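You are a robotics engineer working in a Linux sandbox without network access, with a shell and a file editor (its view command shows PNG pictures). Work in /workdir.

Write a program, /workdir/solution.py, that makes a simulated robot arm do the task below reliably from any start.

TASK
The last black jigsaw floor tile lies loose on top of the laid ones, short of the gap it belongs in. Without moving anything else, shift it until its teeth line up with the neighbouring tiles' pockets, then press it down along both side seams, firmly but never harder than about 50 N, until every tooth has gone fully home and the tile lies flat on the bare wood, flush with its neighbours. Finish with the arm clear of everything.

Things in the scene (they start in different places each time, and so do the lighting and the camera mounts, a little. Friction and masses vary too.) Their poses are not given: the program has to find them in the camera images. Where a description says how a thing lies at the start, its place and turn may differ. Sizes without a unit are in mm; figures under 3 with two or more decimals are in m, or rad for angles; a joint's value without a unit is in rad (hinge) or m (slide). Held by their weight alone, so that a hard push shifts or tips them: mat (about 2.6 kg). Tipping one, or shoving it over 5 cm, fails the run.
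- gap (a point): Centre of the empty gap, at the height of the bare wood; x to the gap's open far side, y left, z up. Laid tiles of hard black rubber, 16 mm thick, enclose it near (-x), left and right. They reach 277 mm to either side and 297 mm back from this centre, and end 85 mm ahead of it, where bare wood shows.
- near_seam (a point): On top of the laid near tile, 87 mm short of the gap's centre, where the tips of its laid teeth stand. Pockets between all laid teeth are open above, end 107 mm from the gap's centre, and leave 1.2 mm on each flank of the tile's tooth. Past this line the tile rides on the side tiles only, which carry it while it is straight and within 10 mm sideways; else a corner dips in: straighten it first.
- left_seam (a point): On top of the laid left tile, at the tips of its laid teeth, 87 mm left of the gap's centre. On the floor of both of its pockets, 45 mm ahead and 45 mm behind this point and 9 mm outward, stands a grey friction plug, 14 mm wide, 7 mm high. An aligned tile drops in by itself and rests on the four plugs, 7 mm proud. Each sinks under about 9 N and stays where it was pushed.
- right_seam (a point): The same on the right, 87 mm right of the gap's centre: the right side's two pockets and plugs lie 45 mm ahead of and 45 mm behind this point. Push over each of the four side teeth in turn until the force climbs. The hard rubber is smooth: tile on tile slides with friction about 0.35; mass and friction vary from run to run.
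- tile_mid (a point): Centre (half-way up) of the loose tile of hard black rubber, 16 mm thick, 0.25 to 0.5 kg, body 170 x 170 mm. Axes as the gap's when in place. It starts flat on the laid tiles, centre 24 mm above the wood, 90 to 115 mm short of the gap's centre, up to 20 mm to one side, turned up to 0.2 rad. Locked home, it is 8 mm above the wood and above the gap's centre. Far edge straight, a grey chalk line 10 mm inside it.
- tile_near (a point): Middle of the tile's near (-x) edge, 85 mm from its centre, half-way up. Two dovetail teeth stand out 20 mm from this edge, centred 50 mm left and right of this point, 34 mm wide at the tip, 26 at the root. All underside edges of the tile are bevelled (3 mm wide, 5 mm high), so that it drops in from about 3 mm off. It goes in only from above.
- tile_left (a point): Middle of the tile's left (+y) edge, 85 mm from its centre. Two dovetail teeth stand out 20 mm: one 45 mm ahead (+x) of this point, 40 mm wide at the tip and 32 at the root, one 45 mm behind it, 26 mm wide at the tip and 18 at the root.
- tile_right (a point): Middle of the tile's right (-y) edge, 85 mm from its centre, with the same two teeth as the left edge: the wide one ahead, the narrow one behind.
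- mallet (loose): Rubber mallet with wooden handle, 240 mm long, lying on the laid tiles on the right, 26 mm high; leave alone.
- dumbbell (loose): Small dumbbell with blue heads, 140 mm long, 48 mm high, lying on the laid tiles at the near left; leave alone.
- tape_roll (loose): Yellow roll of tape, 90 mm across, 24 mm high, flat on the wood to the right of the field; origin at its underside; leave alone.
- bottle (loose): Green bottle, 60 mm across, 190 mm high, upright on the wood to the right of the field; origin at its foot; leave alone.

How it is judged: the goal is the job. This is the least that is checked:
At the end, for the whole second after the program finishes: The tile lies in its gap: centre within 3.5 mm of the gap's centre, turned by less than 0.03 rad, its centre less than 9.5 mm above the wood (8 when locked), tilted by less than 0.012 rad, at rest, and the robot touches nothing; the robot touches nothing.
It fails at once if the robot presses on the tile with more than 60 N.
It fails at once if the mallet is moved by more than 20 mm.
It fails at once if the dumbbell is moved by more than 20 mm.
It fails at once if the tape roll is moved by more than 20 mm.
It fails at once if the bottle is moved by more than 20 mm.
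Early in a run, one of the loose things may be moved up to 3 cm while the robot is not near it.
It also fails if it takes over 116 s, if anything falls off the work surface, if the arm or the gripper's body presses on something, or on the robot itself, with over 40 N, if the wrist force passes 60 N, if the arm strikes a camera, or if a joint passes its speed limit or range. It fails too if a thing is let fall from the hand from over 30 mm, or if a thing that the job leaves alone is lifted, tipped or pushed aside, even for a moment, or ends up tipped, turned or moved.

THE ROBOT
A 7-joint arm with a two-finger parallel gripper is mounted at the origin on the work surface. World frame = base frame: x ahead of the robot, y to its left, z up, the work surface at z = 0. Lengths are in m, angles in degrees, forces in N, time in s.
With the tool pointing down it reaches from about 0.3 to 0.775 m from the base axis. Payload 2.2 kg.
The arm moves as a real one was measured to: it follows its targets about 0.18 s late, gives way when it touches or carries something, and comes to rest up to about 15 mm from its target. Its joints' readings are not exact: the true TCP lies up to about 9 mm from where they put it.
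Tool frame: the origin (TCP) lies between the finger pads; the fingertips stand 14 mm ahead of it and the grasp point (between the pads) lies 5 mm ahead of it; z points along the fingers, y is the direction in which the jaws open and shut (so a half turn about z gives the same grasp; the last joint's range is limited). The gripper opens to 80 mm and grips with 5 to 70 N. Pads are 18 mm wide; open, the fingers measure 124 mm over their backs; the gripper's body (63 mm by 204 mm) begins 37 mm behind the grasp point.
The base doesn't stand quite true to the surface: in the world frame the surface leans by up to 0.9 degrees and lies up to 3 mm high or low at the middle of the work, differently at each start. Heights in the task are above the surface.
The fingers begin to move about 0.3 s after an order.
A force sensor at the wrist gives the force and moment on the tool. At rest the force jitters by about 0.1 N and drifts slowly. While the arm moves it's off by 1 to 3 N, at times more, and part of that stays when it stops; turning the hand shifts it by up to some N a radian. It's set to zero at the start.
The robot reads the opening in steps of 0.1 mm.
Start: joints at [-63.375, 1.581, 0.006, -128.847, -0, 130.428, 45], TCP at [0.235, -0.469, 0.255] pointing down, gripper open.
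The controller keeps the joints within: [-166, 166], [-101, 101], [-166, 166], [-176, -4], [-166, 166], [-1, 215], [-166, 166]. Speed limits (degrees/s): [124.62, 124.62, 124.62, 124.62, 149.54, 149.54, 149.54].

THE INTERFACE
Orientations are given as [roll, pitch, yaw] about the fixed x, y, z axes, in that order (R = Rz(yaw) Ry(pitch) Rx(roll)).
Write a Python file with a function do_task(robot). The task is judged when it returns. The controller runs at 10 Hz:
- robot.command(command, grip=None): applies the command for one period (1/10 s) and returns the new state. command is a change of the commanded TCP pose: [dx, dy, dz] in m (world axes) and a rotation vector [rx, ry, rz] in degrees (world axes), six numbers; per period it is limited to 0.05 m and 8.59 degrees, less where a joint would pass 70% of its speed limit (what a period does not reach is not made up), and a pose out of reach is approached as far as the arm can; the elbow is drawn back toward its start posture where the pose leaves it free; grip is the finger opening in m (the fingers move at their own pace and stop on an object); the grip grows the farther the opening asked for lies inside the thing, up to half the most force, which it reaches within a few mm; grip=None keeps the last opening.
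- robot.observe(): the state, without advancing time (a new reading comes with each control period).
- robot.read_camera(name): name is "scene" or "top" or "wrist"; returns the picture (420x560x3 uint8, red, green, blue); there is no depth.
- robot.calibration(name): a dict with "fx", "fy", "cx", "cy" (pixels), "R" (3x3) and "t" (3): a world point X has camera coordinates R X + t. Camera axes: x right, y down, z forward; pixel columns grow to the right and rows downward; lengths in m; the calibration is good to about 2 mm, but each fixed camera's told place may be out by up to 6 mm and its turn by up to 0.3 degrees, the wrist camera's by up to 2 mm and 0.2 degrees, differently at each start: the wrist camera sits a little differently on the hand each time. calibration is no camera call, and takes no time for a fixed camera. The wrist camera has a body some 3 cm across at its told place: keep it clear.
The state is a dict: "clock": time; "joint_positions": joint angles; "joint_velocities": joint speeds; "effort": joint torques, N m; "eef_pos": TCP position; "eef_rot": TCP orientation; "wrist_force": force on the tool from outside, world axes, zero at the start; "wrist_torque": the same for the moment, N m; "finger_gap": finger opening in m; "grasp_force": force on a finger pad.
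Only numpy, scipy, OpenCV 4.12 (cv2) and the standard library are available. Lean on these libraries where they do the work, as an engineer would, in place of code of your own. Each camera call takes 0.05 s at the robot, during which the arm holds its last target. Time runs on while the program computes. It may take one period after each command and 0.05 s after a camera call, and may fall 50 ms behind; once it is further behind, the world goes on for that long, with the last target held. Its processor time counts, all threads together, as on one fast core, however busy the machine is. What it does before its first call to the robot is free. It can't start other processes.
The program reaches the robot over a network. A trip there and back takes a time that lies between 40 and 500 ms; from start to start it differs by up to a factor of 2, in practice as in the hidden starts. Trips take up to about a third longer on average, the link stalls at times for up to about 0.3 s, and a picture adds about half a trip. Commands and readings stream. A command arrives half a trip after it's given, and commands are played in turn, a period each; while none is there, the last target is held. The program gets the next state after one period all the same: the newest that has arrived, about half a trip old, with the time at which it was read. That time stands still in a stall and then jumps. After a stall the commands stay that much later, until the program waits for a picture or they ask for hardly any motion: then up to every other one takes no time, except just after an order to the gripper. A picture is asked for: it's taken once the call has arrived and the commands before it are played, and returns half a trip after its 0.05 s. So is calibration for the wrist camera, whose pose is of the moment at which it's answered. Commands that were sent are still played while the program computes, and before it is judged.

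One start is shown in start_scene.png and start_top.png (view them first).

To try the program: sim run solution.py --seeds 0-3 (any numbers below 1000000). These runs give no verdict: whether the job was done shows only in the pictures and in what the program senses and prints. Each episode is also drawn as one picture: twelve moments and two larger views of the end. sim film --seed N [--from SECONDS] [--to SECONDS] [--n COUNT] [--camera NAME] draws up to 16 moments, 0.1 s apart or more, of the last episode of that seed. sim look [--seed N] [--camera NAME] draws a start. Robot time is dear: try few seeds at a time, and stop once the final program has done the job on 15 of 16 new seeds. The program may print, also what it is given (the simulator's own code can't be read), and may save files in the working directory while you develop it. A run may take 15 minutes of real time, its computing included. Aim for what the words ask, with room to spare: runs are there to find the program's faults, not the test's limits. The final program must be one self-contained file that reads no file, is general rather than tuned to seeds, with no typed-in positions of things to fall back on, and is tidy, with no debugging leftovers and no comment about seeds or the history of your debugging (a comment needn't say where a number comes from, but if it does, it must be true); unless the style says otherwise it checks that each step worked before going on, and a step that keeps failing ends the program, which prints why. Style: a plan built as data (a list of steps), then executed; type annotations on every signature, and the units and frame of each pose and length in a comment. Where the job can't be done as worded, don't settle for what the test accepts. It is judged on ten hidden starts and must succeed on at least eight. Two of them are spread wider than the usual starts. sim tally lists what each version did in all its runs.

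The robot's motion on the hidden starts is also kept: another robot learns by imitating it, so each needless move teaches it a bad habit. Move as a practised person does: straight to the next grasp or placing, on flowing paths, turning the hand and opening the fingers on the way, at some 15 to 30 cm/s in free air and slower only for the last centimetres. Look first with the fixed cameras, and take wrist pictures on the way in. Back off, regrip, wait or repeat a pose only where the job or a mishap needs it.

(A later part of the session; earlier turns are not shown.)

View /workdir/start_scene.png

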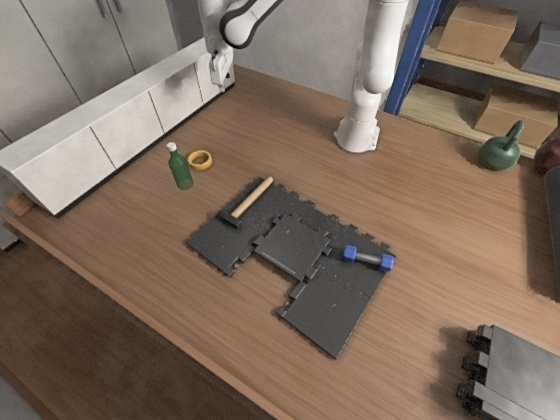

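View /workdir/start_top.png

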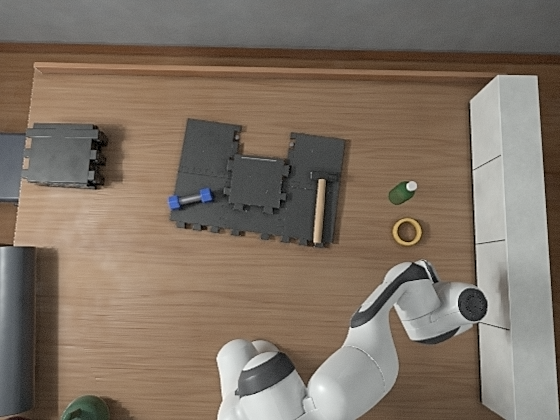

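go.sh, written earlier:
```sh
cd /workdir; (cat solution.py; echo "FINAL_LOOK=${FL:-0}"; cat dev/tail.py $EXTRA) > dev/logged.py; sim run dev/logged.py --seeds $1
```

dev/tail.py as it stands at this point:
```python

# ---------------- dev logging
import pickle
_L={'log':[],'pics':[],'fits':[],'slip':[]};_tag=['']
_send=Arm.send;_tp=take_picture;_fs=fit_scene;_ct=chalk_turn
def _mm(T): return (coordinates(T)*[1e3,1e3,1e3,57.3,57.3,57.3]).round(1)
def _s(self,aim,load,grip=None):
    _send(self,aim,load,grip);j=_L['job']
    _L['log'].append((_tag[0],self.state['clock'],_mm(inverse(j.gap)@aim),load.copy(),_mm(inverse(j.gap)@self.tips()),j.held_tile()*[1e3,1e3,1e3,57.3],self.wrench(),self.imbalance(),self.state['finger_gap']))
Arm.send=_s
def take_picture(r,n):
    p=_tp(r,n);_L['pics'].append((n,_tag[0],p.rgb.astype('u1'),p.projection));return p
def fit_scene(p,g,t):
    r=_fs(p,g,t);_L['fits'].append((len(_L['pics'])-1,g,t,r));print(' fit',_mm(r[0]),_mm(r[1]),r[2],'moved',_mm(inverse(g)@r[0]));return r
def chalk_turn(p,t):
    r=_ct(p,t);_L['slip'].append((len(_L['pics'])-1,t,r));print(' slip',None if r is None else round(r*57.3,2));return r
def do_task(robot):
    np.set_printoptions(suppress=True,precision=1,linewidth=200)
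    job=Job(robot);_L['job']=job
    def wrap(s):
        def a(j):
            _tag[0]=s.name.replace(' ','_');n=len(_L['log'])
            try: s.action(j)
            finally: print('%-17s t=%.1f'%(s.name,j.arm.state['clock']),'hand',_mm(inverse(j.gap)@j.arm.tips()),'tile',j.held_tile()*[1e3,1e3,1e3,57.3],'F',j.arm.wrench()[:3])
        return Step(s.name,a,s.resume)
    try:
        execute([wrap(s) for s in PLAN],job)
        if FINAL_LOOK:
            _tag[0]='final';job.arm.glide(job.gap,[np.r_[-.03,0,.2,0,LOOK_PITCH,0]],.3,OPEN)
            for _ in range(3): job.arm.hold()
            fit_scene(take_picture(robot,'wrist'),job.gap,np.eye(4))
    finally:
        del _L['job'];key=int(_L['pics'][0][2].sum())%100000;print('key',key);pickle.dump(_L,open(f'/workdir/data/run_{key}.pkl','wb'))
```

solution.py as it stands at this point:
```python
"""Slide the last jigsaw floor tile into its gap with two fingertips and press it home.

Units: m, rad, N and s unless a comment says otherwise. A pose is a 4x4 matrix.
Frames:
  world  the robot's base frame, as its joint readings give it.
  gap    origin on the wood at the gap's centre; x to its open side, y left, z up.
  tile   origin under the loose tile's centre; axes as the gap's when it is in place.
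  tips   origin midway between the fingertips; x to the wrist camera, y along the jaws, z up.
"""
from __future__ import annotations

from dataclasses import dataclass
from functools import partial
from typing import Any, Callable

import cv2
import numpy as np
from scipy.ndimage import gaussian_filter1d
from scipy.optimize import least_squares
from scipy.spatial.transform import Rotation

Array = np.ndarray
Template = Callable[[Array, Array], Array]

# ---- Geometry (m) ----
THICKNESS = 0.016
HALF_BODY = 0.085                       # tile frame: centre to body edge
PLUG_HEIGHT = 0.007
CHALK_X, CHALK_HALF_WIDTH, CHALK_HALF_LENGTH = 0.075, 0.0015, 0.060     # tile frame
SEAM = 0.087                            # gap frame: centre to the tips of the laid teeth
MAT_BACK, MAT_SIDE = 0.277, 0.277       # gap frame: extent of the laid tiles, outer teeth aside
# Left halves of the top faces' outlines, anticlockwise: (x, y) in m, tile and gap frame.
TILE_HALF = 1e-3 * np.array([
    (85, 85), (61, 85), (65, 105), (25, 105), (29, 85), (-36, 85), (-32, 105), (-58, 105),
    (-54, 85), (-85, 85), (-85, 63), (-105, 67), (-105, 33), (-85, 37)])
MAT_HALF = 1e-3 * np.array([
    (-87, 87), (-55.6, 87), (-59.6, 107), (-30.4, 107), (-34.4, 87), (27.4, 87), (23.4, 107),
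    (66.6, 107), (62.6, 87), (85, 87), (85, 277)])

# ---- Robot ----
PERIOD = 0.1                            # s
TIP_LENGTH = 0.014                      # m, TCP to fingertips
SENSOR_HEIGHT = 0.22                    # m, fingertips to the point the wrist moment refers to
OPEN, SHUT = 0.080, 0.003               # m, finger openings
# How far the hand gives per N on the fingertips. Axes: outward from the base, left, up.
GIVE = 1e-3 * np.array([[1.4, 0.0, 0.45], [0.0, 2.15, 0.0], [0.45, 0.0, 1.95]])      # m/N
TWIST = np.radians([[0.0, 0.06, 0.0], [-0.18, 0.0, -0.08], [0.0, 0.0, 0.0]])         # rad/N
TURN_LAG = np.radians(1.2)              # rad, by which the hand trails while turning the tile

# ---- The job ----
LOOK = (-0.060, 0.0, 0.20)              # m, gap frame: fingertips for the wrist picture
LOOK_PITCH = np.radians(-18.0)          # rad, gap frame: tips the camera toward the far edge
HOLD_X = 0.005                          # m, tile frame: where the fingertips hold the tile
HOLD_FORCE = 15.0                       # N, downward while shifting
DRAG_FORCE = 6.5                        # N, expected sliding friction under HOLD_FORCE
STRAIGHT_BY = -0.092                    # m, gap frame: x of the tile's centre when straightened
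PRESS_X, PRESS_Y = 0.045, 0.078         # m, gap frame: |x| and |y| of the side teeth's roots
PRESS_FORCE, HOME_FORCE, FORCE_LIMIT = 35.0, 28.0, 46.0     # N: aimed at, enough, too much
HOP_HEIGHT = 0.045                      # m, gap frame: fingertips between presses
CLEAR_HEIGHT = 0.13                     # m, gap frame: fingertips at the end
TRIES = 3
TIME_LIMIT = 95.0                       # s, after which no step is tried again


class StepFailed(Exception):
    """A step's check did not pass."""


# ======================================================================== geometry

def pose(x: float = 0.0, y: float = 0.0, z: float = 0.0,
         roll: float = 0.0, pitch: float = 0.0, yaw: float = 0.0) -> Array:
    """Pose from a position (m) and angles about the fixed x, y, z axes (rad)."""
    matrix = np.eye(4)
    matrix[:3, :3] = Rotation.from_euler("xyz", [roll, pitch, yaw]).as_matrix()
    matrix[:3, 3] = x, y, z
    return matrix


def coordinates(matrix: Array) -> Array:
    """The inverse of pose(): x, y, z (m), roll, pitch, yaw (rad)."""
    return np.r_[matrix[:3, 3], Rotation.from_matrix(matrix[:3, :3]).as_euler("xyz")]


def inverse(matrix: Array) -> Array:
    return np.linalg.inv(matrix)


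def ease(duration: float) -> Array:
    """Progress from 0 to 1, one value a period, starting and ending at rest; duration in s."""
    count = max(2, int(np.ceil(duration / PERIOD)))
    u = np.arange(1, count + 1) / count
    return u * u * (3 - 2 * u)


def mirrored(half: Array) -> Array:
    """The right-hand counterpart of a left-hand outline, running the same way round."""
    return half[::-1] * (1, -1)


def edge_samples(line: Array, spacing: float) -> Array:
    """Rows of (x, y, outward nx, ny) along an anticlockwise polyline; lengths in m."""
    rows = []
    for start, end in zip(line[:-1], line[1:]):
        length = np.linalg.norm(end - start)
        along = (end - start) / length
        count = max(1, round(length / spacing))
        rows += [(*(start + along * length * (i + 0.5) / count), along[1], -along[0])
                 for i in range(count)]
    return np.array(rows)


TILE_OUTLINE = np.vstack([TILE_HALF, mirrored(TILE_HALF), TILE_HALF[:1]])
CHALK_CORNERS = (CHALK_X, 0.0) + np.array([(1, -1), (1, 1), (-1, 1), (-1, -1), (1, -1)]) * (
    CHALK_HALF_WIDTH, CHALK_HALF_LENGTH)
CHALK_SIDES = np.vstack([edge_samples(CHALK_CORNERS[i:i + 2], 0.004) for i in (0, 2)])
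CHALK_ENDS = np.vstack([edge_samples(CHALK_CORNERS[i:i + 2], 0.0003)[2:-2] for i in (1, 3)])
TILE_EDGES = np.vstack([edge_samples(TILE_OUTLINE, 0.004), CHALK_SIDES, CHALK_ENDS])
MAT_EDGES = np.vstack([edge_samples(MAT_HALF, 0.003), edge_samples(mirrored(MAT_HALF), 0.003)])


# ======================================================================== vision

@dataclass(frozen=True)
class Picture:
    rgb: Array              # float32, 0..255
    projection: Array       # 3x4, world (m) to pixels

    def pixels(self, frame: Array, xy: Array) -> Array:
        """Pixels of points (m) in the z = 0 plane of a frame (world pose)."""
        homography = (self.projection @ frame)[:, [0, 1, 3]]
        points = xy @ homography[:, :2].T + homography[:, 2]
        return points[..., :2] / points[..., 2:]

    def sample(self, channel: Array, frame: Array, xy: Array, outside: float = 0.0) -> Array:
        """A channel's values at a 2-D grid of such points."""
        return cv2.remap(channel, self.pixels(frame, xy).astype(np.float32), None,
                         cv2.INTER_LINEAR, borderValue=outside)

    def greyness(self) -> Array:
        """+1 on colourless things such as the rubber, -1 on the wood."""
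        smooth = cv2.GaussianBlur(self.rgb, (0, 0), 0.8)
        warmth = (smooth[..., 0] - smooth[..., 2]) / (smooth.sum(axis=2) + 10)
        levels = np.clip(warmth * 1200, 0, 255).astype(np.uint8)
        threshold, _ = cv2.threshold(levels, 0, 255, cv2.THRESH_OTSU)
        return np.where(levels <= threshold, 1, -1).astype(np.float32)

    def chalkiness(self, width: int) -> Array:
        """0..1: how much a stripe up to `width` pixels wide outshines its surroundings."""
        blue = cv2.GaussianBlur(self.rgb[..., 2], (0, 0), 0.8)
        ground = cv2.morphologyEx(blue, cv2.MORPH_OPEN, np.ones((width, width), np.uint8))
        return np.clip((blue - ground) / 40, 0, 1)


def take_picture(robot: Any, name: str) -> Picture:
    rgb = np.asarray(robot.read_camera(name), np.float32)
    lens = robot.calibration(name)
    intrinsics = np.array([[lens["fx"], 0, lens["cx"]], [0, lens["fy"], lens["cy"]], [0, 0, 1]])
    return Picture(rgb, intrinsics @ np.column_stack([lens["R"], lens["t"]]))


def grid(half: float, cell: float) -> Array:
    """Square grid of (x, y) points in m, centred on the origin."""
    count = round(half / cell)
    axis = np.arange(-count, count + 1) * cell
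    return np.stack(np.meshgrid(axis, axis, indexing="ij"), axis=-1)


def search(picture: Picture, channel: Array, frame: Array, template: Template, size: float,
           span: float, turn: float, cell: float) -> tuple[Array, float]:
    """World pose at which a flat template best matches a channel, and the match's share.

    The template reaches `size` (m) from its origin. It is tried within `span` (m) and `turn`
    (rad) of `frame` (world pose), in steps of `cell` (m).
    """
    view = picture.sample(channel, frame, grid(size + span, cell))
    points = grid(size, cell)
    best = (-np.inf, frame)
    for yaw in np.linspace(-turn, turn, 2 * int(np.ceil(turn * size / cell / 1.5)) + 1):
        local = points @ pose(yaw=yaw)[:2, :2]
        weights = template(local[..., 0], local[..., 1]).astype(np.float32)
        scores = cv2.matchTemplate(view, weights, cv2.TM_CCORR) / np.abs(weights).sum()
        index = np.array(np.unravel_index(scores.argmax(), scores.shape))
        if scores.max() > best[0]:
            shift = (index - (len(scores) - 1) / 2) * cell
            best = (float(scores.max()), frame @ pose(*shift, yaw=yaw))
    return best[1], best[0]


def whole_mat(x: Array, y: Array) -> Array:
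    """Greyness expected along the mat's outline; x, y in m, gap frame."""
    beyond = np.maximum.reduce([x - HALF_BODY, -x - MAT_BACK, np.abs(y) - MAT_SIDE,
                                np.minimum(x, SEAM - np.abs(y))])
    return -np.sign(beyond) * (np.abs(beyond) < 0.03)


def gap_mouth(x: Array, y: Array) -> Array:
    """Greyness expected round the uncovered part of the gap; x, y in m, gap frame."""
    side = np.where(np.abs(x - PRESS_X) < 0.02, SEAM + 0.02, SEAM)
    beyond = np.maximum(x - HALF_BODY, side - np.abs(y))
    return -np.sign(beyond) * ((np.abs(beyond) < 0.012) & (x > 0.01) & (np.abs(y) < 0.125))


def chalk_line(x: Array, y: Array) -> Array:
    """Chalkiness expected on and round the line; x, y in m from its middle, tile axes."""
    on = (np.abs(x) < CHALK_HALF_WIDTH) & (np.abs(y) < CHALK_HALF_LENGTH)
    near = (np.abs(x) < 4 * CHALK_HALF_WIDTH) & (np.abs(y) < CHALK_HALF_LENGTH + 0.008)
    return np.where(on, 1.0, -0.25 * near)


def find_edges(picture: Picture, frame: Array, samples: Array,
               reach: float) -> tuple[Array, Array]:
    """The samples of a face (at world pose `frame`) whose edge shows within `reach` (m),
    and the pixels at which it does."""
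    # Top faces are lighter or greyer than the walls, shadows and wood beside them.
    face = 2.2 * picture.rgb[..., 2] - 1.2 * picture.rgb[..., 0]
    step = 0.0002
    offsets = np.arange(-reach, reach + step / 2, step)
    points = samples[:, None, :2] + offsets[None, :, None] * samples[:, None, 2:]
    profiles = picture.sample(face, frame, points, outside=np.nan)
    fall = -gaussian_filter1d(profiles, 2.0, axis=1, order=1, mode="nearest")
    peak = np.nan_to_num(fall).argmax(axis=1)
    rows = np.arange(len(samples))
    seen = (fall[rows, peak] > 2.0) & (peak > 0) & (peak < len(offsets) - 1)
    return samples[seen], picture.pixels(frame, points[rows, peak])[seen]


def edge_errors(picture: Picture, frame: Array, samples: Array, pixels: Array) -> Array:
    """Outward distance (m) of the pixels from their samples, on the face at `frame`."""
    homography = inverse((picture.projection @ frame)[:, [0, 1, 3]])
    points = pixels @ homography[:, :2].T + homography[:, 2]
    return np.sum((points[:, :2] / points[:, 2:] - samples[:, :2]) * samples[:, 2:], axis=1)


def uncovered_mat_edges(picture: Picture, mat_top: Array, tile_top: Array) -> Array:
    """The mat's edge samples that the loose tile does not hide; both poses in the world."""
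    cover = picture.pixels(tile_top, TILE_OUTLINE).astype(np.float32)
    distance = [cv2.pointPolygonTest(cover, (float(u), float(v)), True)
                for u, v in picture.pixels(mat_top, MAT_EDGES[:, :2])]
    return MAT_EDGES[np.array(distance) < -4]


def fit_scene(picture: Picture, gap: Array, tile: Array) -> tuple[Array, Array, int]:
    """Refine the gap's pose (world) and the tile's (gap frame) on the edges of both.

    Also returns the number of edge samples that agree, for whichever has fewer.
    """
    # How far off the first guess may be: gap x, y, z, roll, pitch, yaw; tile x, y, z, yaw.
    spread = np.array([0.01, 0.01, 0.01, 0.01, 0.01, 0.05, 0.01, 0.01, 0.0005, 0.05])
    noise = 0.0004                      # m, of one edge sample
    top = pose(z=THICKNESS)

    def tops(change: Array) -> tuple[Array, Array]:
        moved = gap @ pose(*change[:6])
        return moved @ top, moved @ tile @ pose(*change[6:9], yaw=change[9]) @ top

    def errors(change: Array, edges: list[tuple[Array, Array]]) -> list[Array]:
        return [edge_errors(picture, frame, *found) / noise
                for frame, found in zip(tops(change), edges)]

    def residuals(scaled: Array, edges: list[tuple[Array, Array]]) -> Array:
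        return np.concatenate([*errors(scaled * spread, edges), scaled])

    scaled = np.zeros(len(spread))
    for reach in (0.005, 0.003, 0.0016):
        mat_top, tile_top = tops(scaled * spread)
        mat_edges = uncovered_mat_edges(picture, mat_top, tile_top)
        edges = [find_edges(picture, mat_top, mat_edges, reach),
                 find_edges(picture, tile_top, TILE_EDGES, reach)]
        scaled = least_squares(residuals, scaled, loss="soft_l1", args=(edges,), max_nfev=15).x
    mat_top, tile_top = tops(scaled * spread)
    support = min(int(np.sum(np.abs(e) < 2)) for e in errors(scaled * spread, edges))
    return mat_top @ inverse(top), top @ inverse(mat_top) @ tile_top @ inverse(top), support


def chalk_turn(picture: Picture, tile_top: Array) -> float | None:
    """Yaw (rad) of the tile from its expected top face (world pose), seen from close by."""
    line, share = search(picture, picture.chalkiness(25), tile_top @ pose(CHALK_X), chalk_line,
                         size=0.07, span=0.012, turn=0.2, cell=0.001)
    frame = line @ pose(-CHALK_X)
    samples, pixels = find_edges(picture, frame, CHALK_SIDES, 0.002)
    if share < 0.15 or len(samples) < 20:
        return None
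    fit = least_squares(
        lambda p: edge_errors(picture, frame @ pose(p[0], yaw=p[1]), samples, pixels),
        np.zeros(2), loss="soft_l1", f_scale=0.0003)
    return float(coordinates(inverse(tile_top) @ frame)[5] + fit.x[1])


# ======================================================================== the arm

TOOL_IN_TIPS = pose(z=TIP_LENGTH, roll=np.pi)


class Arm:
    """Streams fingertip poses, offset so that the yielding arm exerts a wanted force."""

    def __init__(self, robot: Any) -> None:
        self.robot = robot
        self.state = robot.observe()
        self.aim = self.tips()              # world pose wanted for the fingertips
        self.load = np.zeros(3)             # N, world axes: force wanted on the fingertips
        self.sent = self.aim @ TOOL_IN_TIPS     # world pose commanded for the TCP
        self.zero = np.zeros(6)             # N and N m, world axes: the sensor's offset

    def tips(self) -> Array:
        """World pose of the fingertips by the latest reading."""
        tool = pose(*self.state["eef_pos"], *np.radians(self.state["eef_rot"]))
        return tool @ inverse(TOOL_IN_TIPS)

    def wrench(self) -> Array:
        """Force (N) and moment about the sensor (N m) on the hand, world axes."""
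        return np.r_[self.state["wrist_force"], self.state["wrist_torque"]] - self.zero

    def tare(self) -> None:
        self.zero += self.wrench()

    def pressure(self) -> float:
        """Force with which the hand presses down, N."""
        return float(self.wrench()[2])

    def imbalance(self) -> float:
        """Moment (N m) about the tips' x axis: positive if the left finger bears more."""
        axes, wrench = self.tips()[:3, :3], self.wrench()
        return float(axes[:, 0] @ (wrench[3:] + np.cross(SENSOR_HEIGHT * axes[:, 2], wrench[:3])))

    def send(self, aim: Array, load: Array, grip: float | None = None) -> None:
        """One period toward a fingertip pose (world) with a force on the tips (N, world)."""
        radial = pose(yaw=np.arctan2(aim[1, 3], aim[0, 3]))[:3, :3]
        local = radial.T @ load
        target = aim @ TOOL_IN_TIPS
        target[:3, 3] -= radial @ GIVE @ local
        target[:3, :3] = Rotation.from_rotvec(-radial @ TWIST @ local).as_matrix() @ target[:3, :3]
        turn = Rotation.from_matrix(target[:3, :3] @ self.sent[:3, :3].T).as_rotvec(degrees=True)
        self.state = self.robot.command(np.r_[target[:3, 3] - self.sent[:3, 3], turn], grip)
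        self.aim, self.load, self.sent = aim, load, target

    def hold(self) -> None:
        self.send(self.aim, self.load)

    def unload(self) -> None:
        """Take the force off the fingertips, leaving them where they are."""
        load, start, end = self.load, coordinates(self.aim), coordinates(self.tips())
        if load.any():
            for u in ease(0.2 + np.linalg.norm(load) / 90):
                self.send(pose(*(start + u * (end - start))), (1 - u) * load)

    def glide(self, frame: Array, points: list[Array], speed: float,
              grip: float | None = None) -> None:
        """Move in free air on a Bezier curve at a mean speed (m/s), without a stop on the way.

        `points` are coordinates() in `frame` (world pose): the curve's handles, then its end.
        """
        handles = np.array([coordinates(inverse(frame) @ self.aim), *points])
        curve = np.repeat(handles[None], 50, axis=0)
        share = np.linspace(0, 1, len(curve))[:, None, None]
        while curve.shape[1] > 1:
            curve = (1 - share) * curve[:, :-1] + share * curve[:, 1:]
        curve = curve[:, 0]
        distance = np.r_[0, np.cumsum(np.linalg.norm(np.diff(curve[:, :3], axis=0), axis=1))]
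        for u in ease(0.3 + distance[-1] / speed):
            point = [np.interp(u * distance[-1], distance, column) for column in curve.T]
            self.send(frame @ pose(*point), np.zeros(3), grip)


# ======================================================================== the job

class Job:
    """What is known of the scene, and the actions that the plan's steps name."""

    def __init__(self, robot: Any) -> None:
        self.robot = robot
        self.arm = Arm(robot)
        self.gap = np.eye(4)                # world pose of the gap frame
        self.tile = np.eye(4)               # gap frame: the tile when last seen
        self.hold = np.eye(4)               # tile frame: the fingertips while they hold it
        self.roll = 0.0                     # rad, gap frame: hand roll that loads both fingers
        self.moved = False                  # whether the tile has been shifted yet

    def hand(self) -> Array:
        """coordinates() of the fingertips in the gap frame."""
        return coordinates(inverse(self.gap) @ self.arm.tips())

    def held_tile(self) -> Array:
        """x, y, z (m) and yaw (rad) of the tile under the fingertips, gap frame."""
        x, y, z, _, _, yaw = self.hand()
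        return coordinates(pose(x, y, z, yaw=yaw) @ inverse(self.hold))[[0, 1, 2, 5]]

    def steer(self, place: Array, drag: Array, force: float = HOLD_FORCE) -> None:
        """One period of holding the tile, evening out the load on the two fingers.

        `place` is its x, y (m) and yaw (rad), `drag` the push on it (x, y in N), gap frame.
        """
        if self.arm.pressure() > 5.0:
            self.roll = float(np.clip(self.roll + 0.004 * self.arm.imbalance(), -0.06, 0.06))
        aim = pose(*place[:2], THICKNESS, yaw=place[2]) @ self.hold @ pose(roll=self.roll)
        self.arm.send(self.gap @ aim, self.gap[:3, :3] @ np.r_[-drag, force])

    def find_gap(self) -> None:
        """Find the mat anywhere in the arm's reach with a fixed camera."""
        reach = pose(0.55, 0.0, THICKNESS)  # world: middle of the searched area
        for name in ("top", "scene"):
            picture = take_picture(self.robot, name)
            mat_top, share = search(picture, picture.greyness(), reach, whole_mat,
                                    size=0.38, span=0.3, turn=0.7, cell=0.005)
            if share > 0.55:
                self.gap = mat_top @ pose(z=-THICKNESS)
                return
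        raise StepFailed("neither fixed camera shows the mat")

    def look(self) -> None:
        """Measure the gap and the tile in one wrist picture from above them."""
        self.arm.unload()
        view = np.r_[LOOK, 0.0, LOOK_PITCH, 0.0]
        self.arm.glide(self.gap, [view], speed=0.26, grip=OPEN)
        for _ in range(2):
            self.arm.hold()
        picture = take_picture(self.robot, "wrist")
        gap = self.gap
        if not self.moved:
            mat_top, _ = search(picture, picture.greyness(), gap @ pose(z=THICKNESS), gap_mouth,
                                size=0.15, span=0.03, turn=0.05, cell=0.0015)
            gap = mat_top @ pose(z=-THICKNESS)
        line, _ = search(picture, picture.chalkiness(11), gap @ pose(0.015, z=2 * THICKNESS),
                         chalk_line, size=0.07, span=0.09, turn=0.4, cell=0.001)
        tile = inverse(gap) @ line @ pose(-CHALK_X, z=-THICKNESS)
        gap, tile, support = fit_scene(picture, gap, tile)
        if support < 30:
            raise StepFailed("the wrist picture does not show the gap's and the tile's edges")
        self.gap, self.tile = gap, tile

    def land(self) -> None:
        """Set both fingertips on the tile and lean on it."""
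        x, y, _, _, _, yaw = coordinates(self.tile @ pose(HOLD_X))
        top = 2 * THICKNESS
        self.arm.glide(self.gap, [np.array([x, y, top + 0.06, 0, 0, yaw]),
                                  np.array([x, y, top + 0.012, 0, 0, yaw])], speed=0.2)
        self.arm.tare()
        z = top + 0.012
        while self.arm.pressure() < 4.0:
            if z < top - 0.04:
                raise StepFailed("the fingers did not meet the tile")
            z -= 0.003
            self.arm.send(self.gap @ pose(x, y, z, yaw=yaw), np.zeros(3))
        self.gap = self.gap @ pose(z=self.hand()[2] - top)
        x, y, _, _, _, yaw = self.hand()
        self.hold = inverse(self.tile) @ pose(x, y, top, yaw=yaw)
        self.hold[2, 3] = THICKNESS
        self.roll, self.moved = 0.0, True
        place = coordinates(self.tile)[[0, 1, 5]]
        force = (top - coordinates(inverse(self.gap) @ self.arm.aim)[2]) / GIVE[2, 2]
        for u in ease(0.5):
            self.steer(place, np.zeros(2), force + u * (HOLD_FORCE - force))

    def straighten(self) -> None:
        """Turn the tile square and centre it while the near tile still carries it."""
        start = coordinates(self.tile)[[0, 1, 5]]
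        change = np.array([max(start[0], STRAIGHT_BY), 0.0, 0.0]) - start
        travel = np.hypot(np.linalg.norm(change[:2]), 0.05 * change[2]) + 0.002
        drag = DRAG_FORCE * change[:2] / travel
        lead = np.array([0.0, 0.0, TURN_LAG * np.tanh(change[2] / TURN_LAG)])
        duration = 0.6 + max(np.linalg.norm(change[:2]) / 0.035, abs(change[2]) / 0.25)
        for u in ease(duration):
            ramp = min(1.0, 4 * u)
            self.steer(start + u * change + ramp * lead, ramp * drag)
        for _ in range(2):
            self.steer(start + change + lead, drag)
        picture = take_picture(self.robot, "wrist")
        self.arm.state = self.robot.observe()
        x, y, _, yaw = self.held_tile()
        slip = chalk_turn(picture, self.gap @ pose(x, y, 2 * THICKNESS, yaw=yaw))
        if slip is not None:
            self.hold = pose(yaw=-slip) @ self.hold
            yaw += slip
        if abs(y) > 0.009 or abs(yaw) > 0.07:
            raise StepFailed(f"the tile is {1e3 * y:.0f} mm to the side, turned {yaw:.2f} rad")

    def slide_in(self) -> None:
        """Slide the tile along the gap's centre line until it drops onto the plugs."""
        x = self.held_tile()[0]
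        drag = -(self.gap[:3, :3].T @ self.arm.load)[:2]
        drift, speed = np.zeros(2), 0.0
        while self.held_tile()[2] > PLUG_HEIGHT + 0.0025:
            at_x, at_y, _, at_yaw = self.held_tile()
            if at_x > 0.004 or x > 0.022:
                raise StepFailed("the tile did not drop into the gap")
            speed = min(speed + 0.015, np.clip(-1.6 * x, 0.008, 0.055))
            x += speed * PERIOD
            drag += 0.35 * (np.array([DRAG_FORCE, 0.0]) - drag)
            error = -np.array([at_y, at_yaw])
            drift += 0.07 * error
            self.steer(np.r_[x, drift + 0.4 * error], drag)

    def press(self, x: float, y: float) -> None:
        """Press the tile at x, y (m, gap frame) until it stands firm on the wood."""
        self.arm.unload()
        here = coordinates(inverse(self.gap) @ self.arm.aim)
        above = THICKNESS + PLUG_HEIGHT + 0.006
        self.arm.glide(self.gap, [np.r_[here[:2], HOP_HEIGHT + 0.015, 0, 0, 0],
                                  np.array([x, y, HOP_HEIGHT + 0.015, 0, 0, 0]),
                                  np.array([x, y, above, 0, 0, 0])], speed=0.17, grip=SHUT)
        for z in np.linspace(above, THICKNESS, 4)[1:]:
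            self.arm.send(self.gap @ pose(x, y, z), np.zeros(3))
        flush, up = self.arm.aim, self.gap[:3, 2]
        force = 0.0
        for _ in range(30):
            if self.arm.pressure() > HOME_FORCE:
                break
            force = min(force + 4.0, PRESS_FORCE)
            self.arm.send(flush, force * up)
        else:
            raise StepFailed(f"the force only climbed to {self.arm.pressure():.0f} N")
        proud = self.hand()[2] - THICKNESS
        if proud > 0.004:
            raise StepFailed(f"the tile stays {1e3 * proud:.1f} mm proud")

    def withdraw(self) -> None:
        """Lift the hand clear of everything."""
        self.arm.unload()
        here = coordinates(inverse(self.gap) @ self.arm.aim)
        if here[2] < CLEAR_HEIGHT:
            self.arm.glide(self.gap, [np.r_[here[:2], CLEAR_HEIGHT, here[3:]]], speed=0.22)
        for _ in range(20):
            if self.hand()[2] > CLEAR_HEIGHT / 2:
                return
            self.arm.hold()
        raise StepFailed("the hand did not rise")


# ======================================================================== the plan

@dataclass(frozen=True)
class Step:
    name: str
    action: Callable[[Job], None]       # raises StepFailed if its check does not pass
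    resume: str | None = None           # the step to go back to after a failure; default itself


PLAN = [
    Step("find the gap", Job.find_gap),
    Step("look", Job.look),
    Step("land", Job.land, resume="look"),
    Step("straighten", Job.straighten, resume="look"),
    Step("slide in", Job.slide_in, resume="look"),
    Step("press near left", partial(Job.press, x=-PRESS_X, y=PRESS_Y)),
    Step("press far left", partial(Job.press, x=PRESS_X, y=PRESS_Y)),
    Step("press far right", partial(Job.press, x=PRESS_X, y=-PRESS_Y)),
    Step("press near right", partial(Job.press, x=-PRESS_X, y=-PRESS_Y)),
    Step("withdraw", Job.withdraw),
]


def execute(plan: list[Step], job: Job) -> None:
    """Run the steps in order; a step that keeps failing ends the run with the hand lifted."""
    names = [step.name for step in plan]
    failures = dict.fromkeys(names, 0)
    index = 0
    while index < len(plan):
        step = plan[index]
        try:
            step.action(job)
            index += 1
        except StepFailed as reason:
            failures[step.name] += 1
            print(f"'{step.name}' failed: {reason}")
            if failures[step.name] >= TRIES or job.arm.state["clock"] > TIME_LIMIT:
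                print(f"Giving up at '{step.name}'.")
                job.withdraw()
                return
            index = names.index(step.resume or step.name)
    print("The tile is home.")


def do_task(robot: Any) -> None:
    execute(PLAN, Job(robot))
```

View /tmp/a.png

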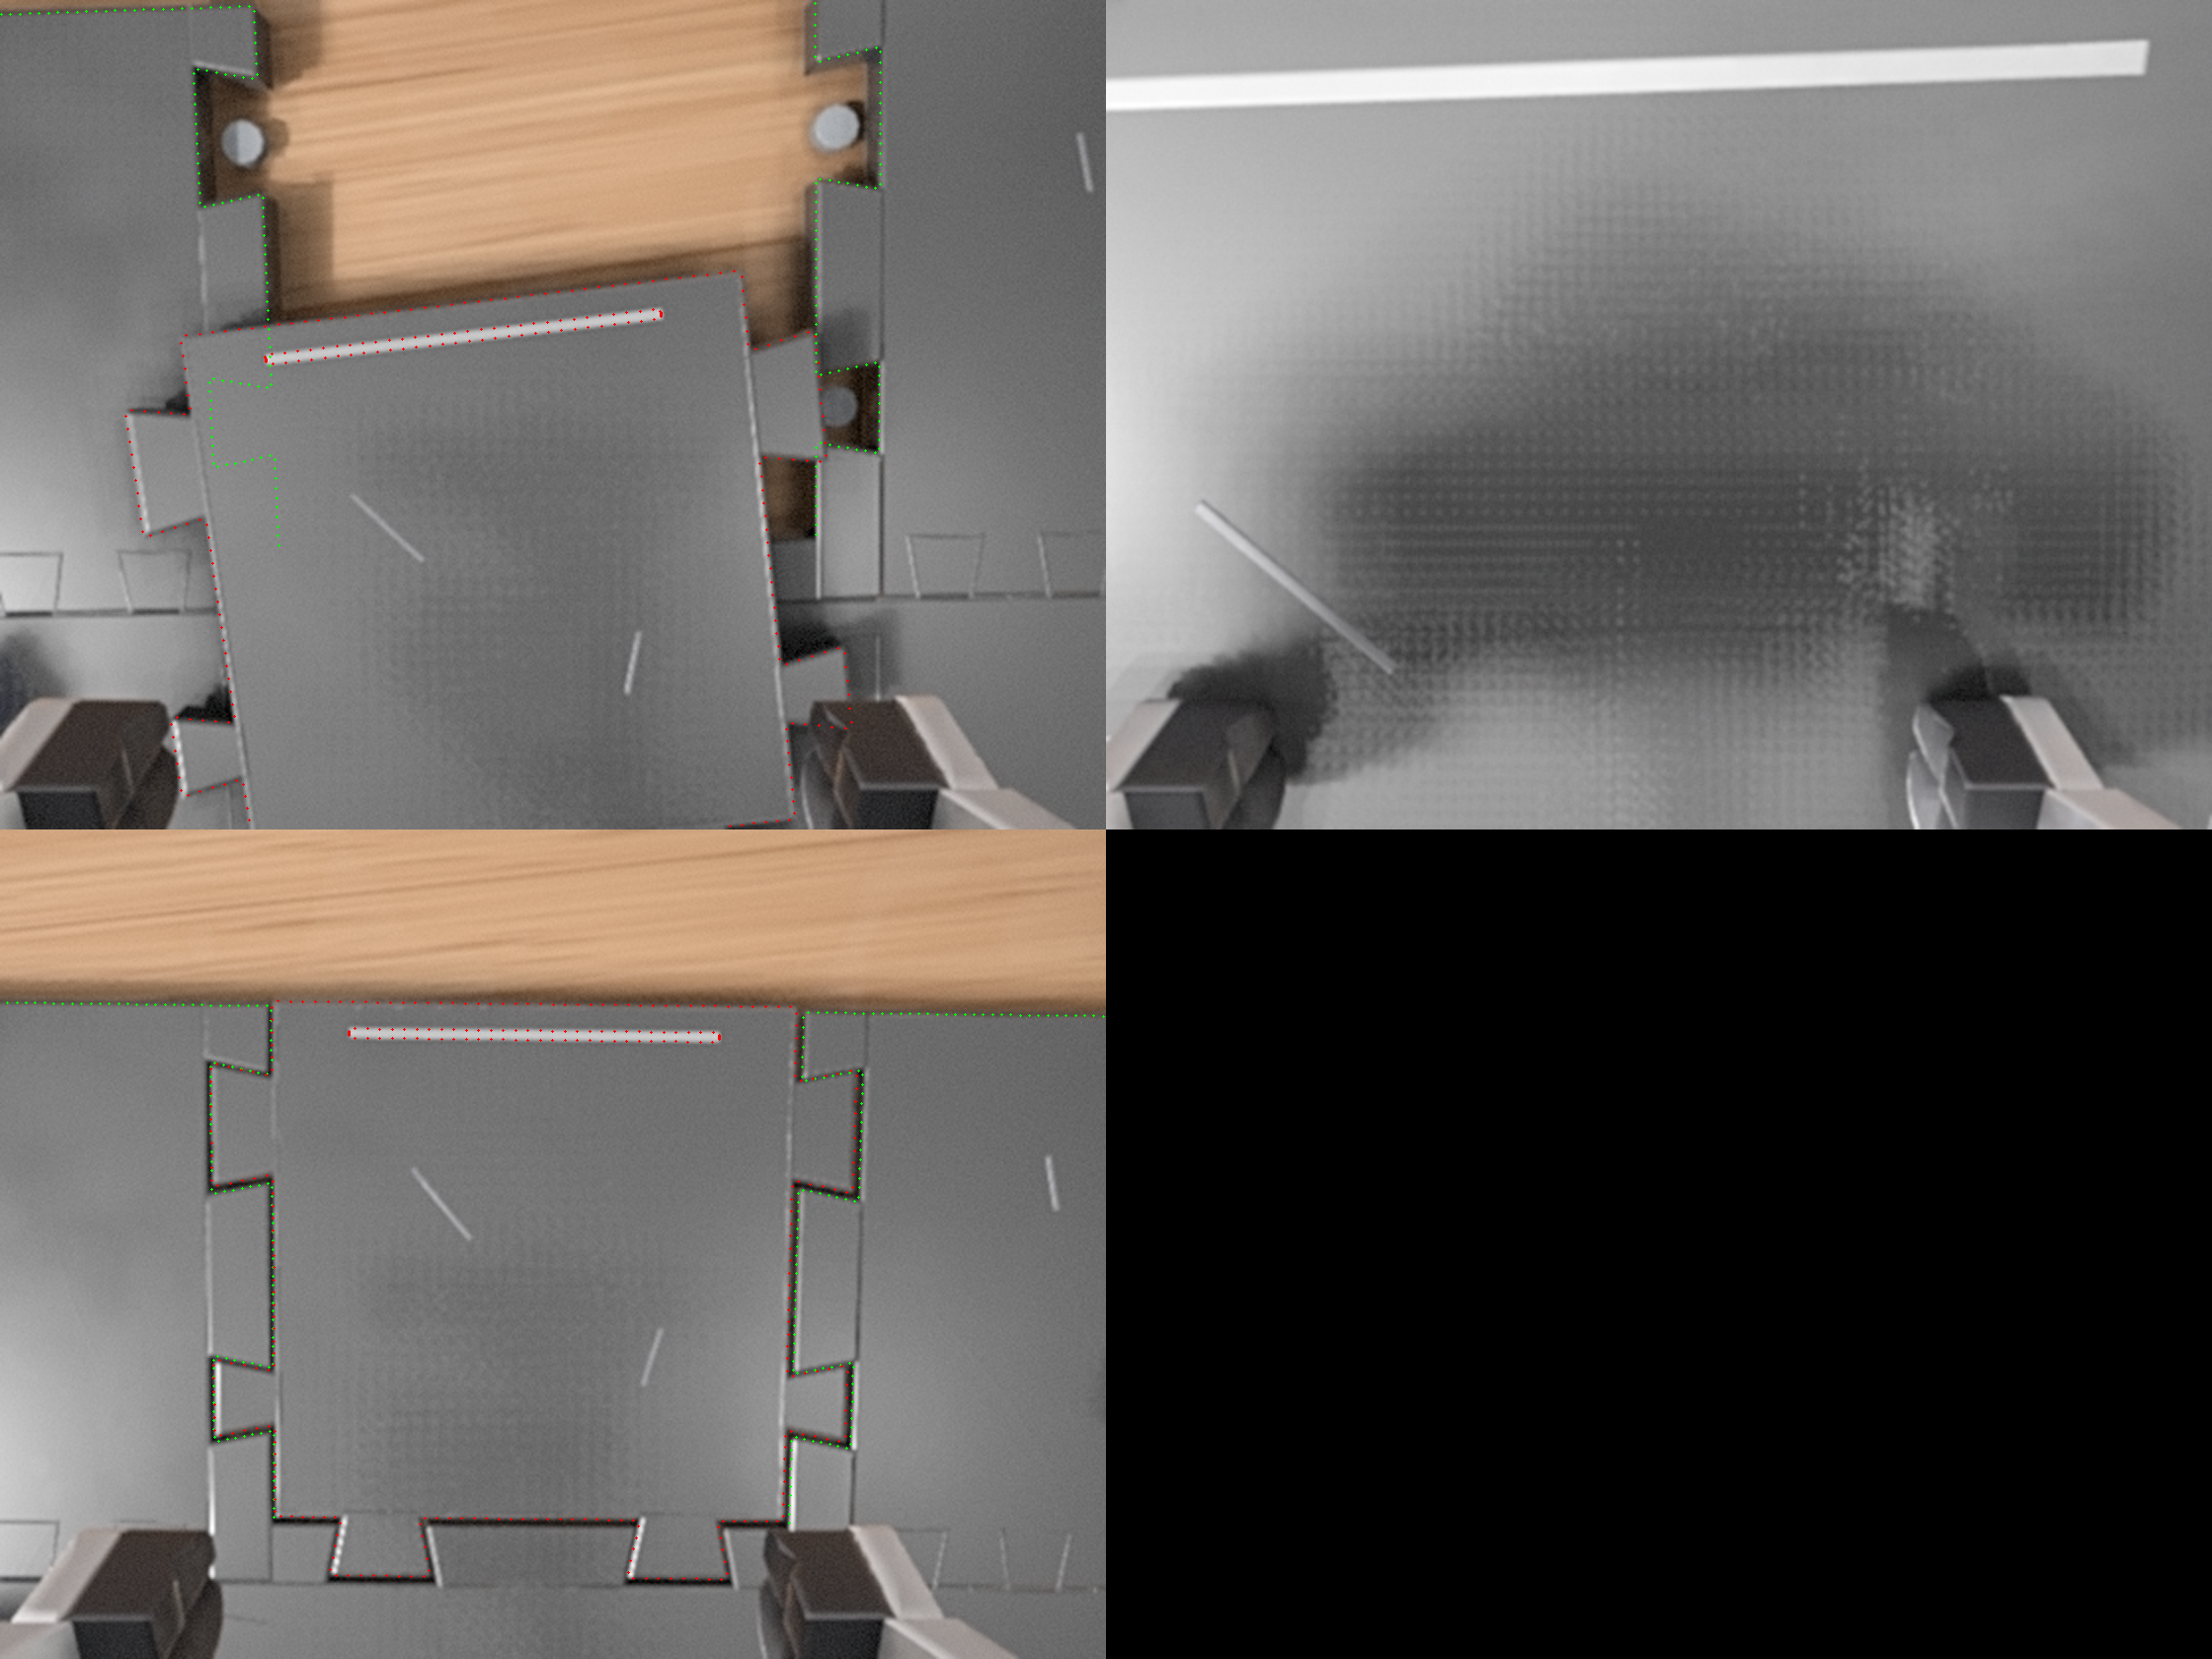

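```bash
cd /workdir; python3 - <<'E'
import re
s=open('solution.py').read()
def rep(a,b):
    global s
    assert s.count(a)==1,a
    s=s.replace(a,b)
def between(a,b,new):
    global s
    i=s.index(a);j=s.index(b,i);s=s[:i]+new+s[j:]
rep('np.radians(-18.0)','np.radians(-20.0)')
rep('HOLD_X = 0.005','HOLD_X = 0.011')
rep('HOLD_FORCE = 15.0','HOLD_FORCE = 16.0')
rep('DRAG_FORCE = 6.5','DRAG_FORCE = 5.7')
rep('PRESS_FORCE, HOME_FORCE, FORCE_LIMIT = 35.0, 28.0, 46.0     # N: aimed at, enough, too much',
    'PRESS_FORCE, HOME_FORCE, MOST_FORCE = 36.0, 29.0, 43.0      # N: aimed at, enough, most asked')
between('def take_picture','def grid','''def camera_matrix(robot: Any, name: str) -> Array:
    """3x4 projection from the world (m) to a camera's pixels."""
    lens = robot.calibration(name)
    intrinsics = np.array([[lens["fx"], 0, lens["cx"]], [0, lens["fy"], lens["cy"]], [0, 0, 1]])
    return intrinsics @ np.column_stack([lens["R"], lens["t"]])


''')
between('def chalk_turn','# =====','''def chalk_offset(picture: Picture, tile_top: Array) -> Array | None:
    """x, y (m) and yaw (rad) of the tile from its expected top face (world pose), by the chalk
    line in a picture taken from close by; None if the line is not there."""
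    line, share = search(picture, picture.chalkiness(25), tile_top @ pose(CHALK_X), chalk_line,
                         size=0.07, span=0.015, turn=0.2, cell=0.001)
    frame = line @ pose(-CHALK_X)
    samples, pixels = find_edges(picture, frame, np.vstack([CHALK_SIDES, CHALK_ENDS]), 0.002)
    if share < 0.15 or len(samples) < 20:
        return None
    fit = least_squares(
        lambda p: edge_errors(picture, frame @ pose(*p[:2], yaw=p[2]), samples, pixels),
        np.zeros(3), loss="soft_l1", f_scale=0.0003).x
    return coordinates(inverse(tile_top) @ frame @ pose(*fit[:2], yaw=fit[2]))[[0, 1, 5]]


''')
rep('''the sensor's offset

''','''the sensor's offset
        self.camera = camera_matrix(robot, "wrist") @ self.tips()       # tips frame to pixels

''')
rep('''    def wrench(self)''','''    def picture(self) -> Picture:
        """A wrist picture, placed by the reading that arrives with it."""
        rgb = np.asarray(self.robot.read_camera("wrist"), np.float32)
        self.state = self.robot.observe()
        return Picture(rgb, self.camera @ inverse(self.tips()))

    def wrench(self)''')
rep('''            picture = take_picture(self.robot, name)
''','''            picture = Picture(np.asarray(self.robot.read_camera(name), np.float32),
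                              camera_matrix(self.robot, name))
''')
rep('''        picture = take_picture(self.robot, "wrist")
        gap = self.gap
        if not self.moved:''','''        picture = self.arm.picture()
        gap = self.gap
        if not self.touched:''')
rep('''        self.moved = False                  # whether the tile has been shifted yet
''','''        self.touched = False                # whether touch has fixed the gap frame's height
        self.heights: dict[tuple[float, float], float] = {}     # m, gap frame: at each press
''')
rep('''        self.gap, self.tile = gap, tile
''','''        x, y, z, _, _, yaw = coordinates(gap)
        self.gap = pose(x, y, self.gap[2, 3] if self.touched else z, yaw=yaw)
        x, y, _, _, _, yaw = coordinates(tile)
        self.tile = pose(x, y, THICKNESS, yaw=yaw)
''')
rep('''        self.gap = self.gap @ pose(z=self.hand()[2] - top)
''','''        if not self.touched:
            self.gap = self.gap @ pose(z=self.hand()[2] - top)
''')
rep('''        self.hold[2, 3] = THICKNESS
        self.roll, self.moved = 0.0, True
''','''        self.roll, self.touched = 0.0, True
''')
rep('self.roll + 0.004 *','self.roll + 0.003 *')
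rep('''    def steer(''','''    def dropped(self) -> bool:
        """Whether the held tile has come down onto the plugs."""
        return bool(self.held_tile()[2] < PLUG_HEIGHT + 0.002)

    def steer(''')
rep('max(start[0], STRAIGHT_BY)','np.clip(start[0], STRAIGHT_BY, -0.008)')
between('''        picture = take_picture(self.robot, "wrist")
        self.arm.state''','        if abs(y) > 0.009','''        picture = self.arm.picture()
        if self.dropped():
            return
        x, y, z, yaw = self.held_tile()
        slip = chalk_offset(picture, self.gap @ pose(x, y, z + THICKNESS, yaw=yaw))
        if slip is None:
            raise StepFailed("the chalk line is not where the fingers should have taken it")
        self.hold = pose(yaw=-slip[2]) @ self.hold
        yaw += slip[2]
''')
between('        drift, speed = np.zeros(2)','            speed = min','''        drift, speed = np.zeros(2), 0.0
        while not self.dropped():
            at_x, at_y, at_z, at_yaw = self.held_tile()
            if at_x > 0.012 or x > 0.026:
                raise StepFailed("the tile did not drop into the gap")
            if at_x < -0.015:               # still riding, so this is the laid tiles' height
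                self.gap = self.gap @ pose(z=0.2 * (at_z - THICKNESS))
''')
rep('np.clip(-1.6 * x, 0.008, 0.055)','np.clip(-1.8 * x, 0.011, 0.06)')
between('        force = 0.0\n','    def withdraw','''        forces = np.r_[np.linspace(0, PRESS_FORCE, 10)[1:], np.full(8, PRESS_FORCE),
                       np.linspace(PRESS_FORCE, MOST_FORCE, 8), np.full(10, MOST_FORCE)]
        for force in forces:
            self.arm.send(flush, force * up)
            if self.arm.pressure() > HOME_FORCE:
                self.heights[x, y] = self.hand()[2]
                return
        raise StepFailed(f"the force only climbed to {self.arm.pressure():.0f} N")

    def check_flush(self) -> None:
        """Compare the heights felt with the laid tiles'; their mean is free of the table's lean."""
        proud = np.array(list(self.heights.values())) - THICKNESS
        if proud.mean() > 0.0025 or proud.max() > 0.0055:
            raise StepFailed(f"the teeth stood {np.round(1e3 * proud, 1)} mm proud")

''')
rep('''    Step("withdraw"''','''    Step("check flush", Job.check_flush, resume="press near left"),
    Step("withdraw"''')
open('solution.py','w').write(s)

s=open('dev/tail.py').read()
rep('_tp=take_picture;','_P=Picture;');rep('_ct=chalk_turn','_ct=chalk_offset')
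between('def take_picture','def fit_scene','''def Picture(rgb,P):
    _L['pics'].append(('wrist' if _L['pics'] else 'top',_tag[0],rgb.astype('u1'),P));return _P(rgb,P)
''')
rep('def chalk_turn','def chalk_offset');rep('round(r*57.3,2)','r*[1e3,1e3,57.3]')
rep("take_picture(robot,'wrist')","job.arm.picture()")
rep('''            try: s.action(j)
''','''            try:
                s.action(j)
                if s.name=='slide in':
                    f=np.array([l[6] for l in _L['log'][n:]]);print(' maxFx %.1f'%abs(f[:,0]).max())
                    if FINAL_LOOK:
                        p=j.arm.picture();x,y,z,yaw=j.held_tile();print(' after drop',j.held_tile()*[1e3,1e3,1e3,57.3]);chalk_offset(p,j.gap@pose(x,y,z+THICKNESS,yaw=yaw))
                if s.name=='check flush': print(' heights',np.array(list(j.heights.values()))*1e3-16)
''')
rep("finally: print(","finally:\n                if s.name in('look','land','straighten','slide in','withdraw'): print(")
rep('''            _tag[0]='final';''','''            _tag[0]='final'
            if FINAL_LOOK>1:
                for x,y in((-.07,-.07),(-.07,-.125),(.07,-.125),(.07,-.07),(.07,.07),(.07,.125),(-.07,.125),(-.07,.07)):
                    A=job.arm;A.glide(job.gap,[np.r_[job.hand()[:2],.05,0,0,0],np.r_[x,y,.05,0,0,0],np.r_[x,y,.026,0,0,0]],.15);z=.026
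                    for _ in range(3):A.hold()
                    A.tare()
                    while A.pressure()<2.5: z-=.0015;A.send(job.gap@pose(x,y,z),np.zeros(3))
                    print(' probe',job.hand()[:3]*1e3)
            ''')
open('dev/tail.py','w').write(s)
E
FL=2 bash dev/go.sh 2;FL=1 bash dev/go.sh 3-5
```

```text
seed 2: ran (56.36 s, 0.63 s of it while the program computed)
  peaks (forces smoothed over 0.04 s; joint_speed as a share of its limit): {'wrist_N': 24.01, 'joint_speed': 0.38}
  printed:
     fit [672.4 -48.3   6.7  -1.1  -0.5  -4.9] [-98.7   8.6  15.    0.    0.  -10.1] 147 moved [-2.8 -0.5  6.7 -1.1 -0.5 -0. ]
    look              t=4.4 hand [-72.1   9.5 194.6   0.  -19.3  -0.8] tile [-72.1   9.5 194.6  -0.8] F [-0.   0.1  0.3]
    land              t=7.4 hand [-95.    6.5  31.9  -0.6   0.  -10.2] tile [-97.7   8.8  15.9 -10.5] F [-4.5 -1.5 12.8]
     slip [ 22.2 180.9  -6.2]
    straighten        t=9.8 hand [-94.9   2.5  31.5   0.1   0.2   0.1] tile [-98.    4.3  15.5  -6.4] F [-4.   3.9 18.1]
    'straighten' failed: the tile is 4 mm to the side, turned -0.11 rad
     fit [668.8 -47.1   4.5  -0.5  -0.7  -4.7] [-91.7   5.4  15.8   0.    0.   -7. ] 132 moved [-3.7  0.9 -0.4 -0.5 -0.7  0.2]
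    look              t=12.0 hand [-51.8  -0.  199.   -0.4 -19.3  -0.6] tile [-54.9   1.8 183.   -7.1] F [ 1.1 -1.  -0.9]
    land              t=14.9 hand [-88.8   3.4  31.7  -0.3   0.4  -6. ] tile [-91.7   5.4  15.7  -7.1] F [-5.5 -0.  13.4]
     slip [ 2.5 29.1 -4.2]
    straighten        t=16.8 hand [-87.2   1.   31.5   0.2  -0.1   0.5] tile [-90.2   2.7  15.5  -4.8] F [-6.3  4.9 22.1]
    'straighten' failed: the tile is 3 mm to the side, turned -0.08 rad
     fit [669.3 -46.8   5.5  -0.7  -0.5  -4.7] [-90.1   3.1  15.3   0.    0.   -5.1] 137 moved [ 0.5  0.4  0.5 -0.7 -0.5 -0. ]
    look              t=19.0 hand [-55.4  -0.2 199.8  -0.4 -19.3   0.8] tile [-58.4   1.5 183.8  -4.5] F [-0.1  0.7 -0.1]
    land              t=22.0 hand [-87.1   1.4  31.7  -0.3   0.4  -4. ] tile [-90.1   3.2  15.7  -5.1] F [-5.9 -1.2 14.5]
     slip [ 2.1  3.1 -3.1]
    straighten        t=23.9 hand [-87.    0.2  31.8   0.6   0.2   0.5] tile [-90.1   1.7  15.8  -3.8] F [-7.   3.2 22. ]
    slide in          t=28.8 hand [16.5 -1.3 32.3 -0.4 -0.   5. ] tile [13.3 -0.1 16.3  0.7] F [-5.3  0.1 13.9]
    'slide in' failed: the tile did not drop into the gap
     fit [669.2 -47.    3.7  -0.9  -0.4  -4.9] [ 8.8  0.7 16.5  0.   0.  12.7] 105 moved [-0.1 -0.2 -1.8 -0.9 -0.4 -0.1]
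    look              t=31.3 hand [-55.4   0.1 198.3  -0.4 -19.2   1.2] tile [-58.5   1.6 182.3  -3.1] F [-0.1 -0.7 -0.7]
    land              t=34.2 hand [12.2  5.3 32.6 -0.2  0.2 11.1] tile [ 8.7  0.7 16.6 12.7] F [-4.5  0.5 11.2]
     slip [-4.1 70.8 12.3]
    straighten        t=36.6 hand [ 2.5  5.1 31.9 -0.4  0.2 -1.4] tile [-1.9  1.4 15.9 12.5] F [ 0.8 -0.4 17.8]
    'straighten' failed: the tile is 1 mm to the side, turned 0.22 rad
    Giving up at 'straighten'.
     probe [-57.4 -66.4  31. ]
     probe [ -69.3 -124.2   30.3]
     probe [  64.1 -123.5   31.3]
     probe [ 71.  -65.3  31.7]
     probe [69.1 71.9 34.5]
     probe [ 63.1 127.6  35.3]
     probe [-56.6 126.9  33.4]
     probe [-63.   75.3  32.3]
     fit [668.3 -44.5   9.6  -8.6  -4.3  -5.9] [-0.7 -2.9  1.4 -0.   0.   2.4] 53 moved [-1.1  2.4  4.1 -8.6 -4.3 -1. ]
    key 11717
seed 2 drawn, picture: /workdir/pics/film_11_2.png
1 run
seed 3: ran (29.6 s, 0.34 s of it while the program computed)
  peaks (forces smoothed over 0.04 s; joint_speed as a share of its limit): {'wrist_N': 37.92, 'joint_speed': 0.37}
  printed:
     fit [692.6  22.8   8.4  -1.9  -1.1   2.1] [-112.3   -3.2   14.9    0.     0.    -7.7] 155 moved [-0.9 -0.2  8.4 -1.9 -1.1 -0.1]
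    look              t=4.0 hand [-81.8   1.1 192.7   0.1 -19.2  -2.4] tile [-81.8   1.1 192.7  -2.4] F [-0.2 -0.1 -0.1]
    land              t=7.0 hand [-108.9   -4.6   31.8   -0.6    0.2   -8.2] tile [-111.7   -2.9   15.8   -8.3] F [-5.7  0.1 16.3]
     slip [ -2.1 -55.2   0.6]
    straighten        t=8.8 hand [-95.9  -0.8  32.1  -0.7  -0.5   0.1] tile [-98.8   0.4  16.1   0.6] F [-6.1 -0.6 14.5]
     maxFx 6.6
     after drop [ 0.8 -1.3  6.6 -0.1]
     slip [ -0.9 -14.4   0.7]
    slide in          t=12.8 hand [ 3.8 -2.5 22.6 -1.2  0.3 -0.6] tile [ 0.8 -1.3  6.6 -0.1] F [-6.5 -0.6 10.1]
     heights [ 0.3  2.1  1.3 -1.2]
    withdraw          t=26.7 hand [-36.6 -78.3  66.8  -1.2   0.2  -1.2] tile [-39.5 -77.1  50.8  -0.7] F [-0.1  1.2 -0.8]
    The tile is home.
     fit [690.8  23.4  -0.9  -0.8  -1.3   2.1] [ 0.5 -0.3  7.9  0.   0.   0. ] 74 moved [-1.8  0.6 -6.7 -0.8 -1.3  0.1]
    key 58501
seed 4: ran (31.92 s, 0.35 s of it while the program computed)
  peaks (forces smoothed over 0.04 s; joint_speed as a share of its limit): {'wrist_N': 39.26, 'joint_speed': 0.35}
  printed:
     fit [666.5  31.7   6.7  -2.    0.2  -4.7] [-99.3  -5.2  14.7   0.    0.   -7.4] 135 moved [-2.3 -0.6  6.7 -2.   0.2  0.2]
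    look              t=4.3 hand [-85.8   6.9 194.3  -0.2 -19.3  -0.7] tile [-85.8   6.9 194.3  -0.7] F [ 0.6 -0.3 -0.1]
    land              t=7.2 hand [-95.1  -6.8  31.7  -0.8  -0.1  -8.4] tile [-98.1  -5.   15.7  -7.4] F [-4.  -0.9 17.6]
     slip [  -4.3 -138.6   -1.2]
    straighten        t=9.2 hand [-93.7  -2.2  31.8  -0.9  -0.2  -1.4] tile [-96.9  -0.7  15.8  -1.6] F [-2.6 -2.7 15.2]
     maxFx 12.1
     after drop [13.3 -2.6  6.6 -0. ]
     slip [-13.3 -19.6   0.1]
    slide in          t=14.7 hand [16.5 -3.9 22.6 -0.2  1.   0.2] tile [13.3 -2.6  6.6 -0. ] F [-7.9  0.9 11.1]
     heights [ 0.7  0.3  1.4 -0.3]
    withdraw          t=28.9 hand [-36.4 -78.3  68.4  -1.    0.   -1. ] tile [-39.6 -76.8  52.4  -1.2] F [0.3 0.3 0.5]
    The tile is home.
     fit [665.1  27.7  -1.   -1.2  -0.1  -4.9] [0.5 0.1 6.2 0.  0.  0. ] 75 moved [-1.  -4.1 -7.5 -1.2 -0.1 -0.2]
    key 131
seed 5: ran (30.68 s, 0.3 s of it while the program computed)
  peaks (forces smoothed over 0.04 s; joint_speed as a share of its limit): {'wrist_N': 37.44, 'joint_speed': 0.43}
  printed:
     fit [707.  -96.6   5.6  -1.2  -0.3  -2.1] [-113.2   -5.    15.4    0.     0.   -10.4] 156 moved [-1.1  0.2  5.6 -1.2 -0.3 -0.2]
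    look              t=4.2 hand [-81.4  10.6 196.    0.5 -19.3  -2.6] tile [-81.4  10.6 196.   -2.6] F [-0.4 -0.6 -0. ]
    land              t=7.2 hand [-110.3   -6.2   31.8   -0.4    0.4  -10. ] tile [-112.9   -4.8   15.8  -10.8] F [-4.3 -0.3 17.1]
     slip [ -2.3 -47.5   0.6]
    straighten        t=9.3 hand [-96.5  -0.8  31.8  -0.2  -0.3   0.1] tile [-99.4   0.1  15.8  -0.1] F [-5.2 -1.8 15.9]
     maxFx 10.8
     after drop [-1.5  0.1  6.2 -0.6]
     slip [-0.   2.6  0.9]
    slide in          t=13.3 hand [ 1.3 -0.8 22.2 -0.3  1.  -0.4] tile [-1.5  0.1  6.2 -0.6] F [-6.8  0.  10.7]
     heights [ 1.6  1.8  1.  -1.4]
    withdraw          t=27.7 hand [-35.6 -79.2  74.5  -1.2   0.2  -1.1] tile [-38.4 -78.3  58.5  -1.3] F [-0.  -0.4  0.9]
    The tile is home.
     fit [704.3 -97.2  -2.9  -0.7  -0.4  -2.3] [0.8 1.9 6.5 0.  0.  0.3] 76 moved [-2.7 -0.7 -7.4 -0.7 -0.4 -0.2]
    key 82198
seed 3 drawn, picture: /workdir/pics/film_14_3.png
seed 4 drawn, picture: /workdir/pics/film_14_4.png
seed 5 drawn, picture: /workdir/pics/film_14_5.png
3 run
```

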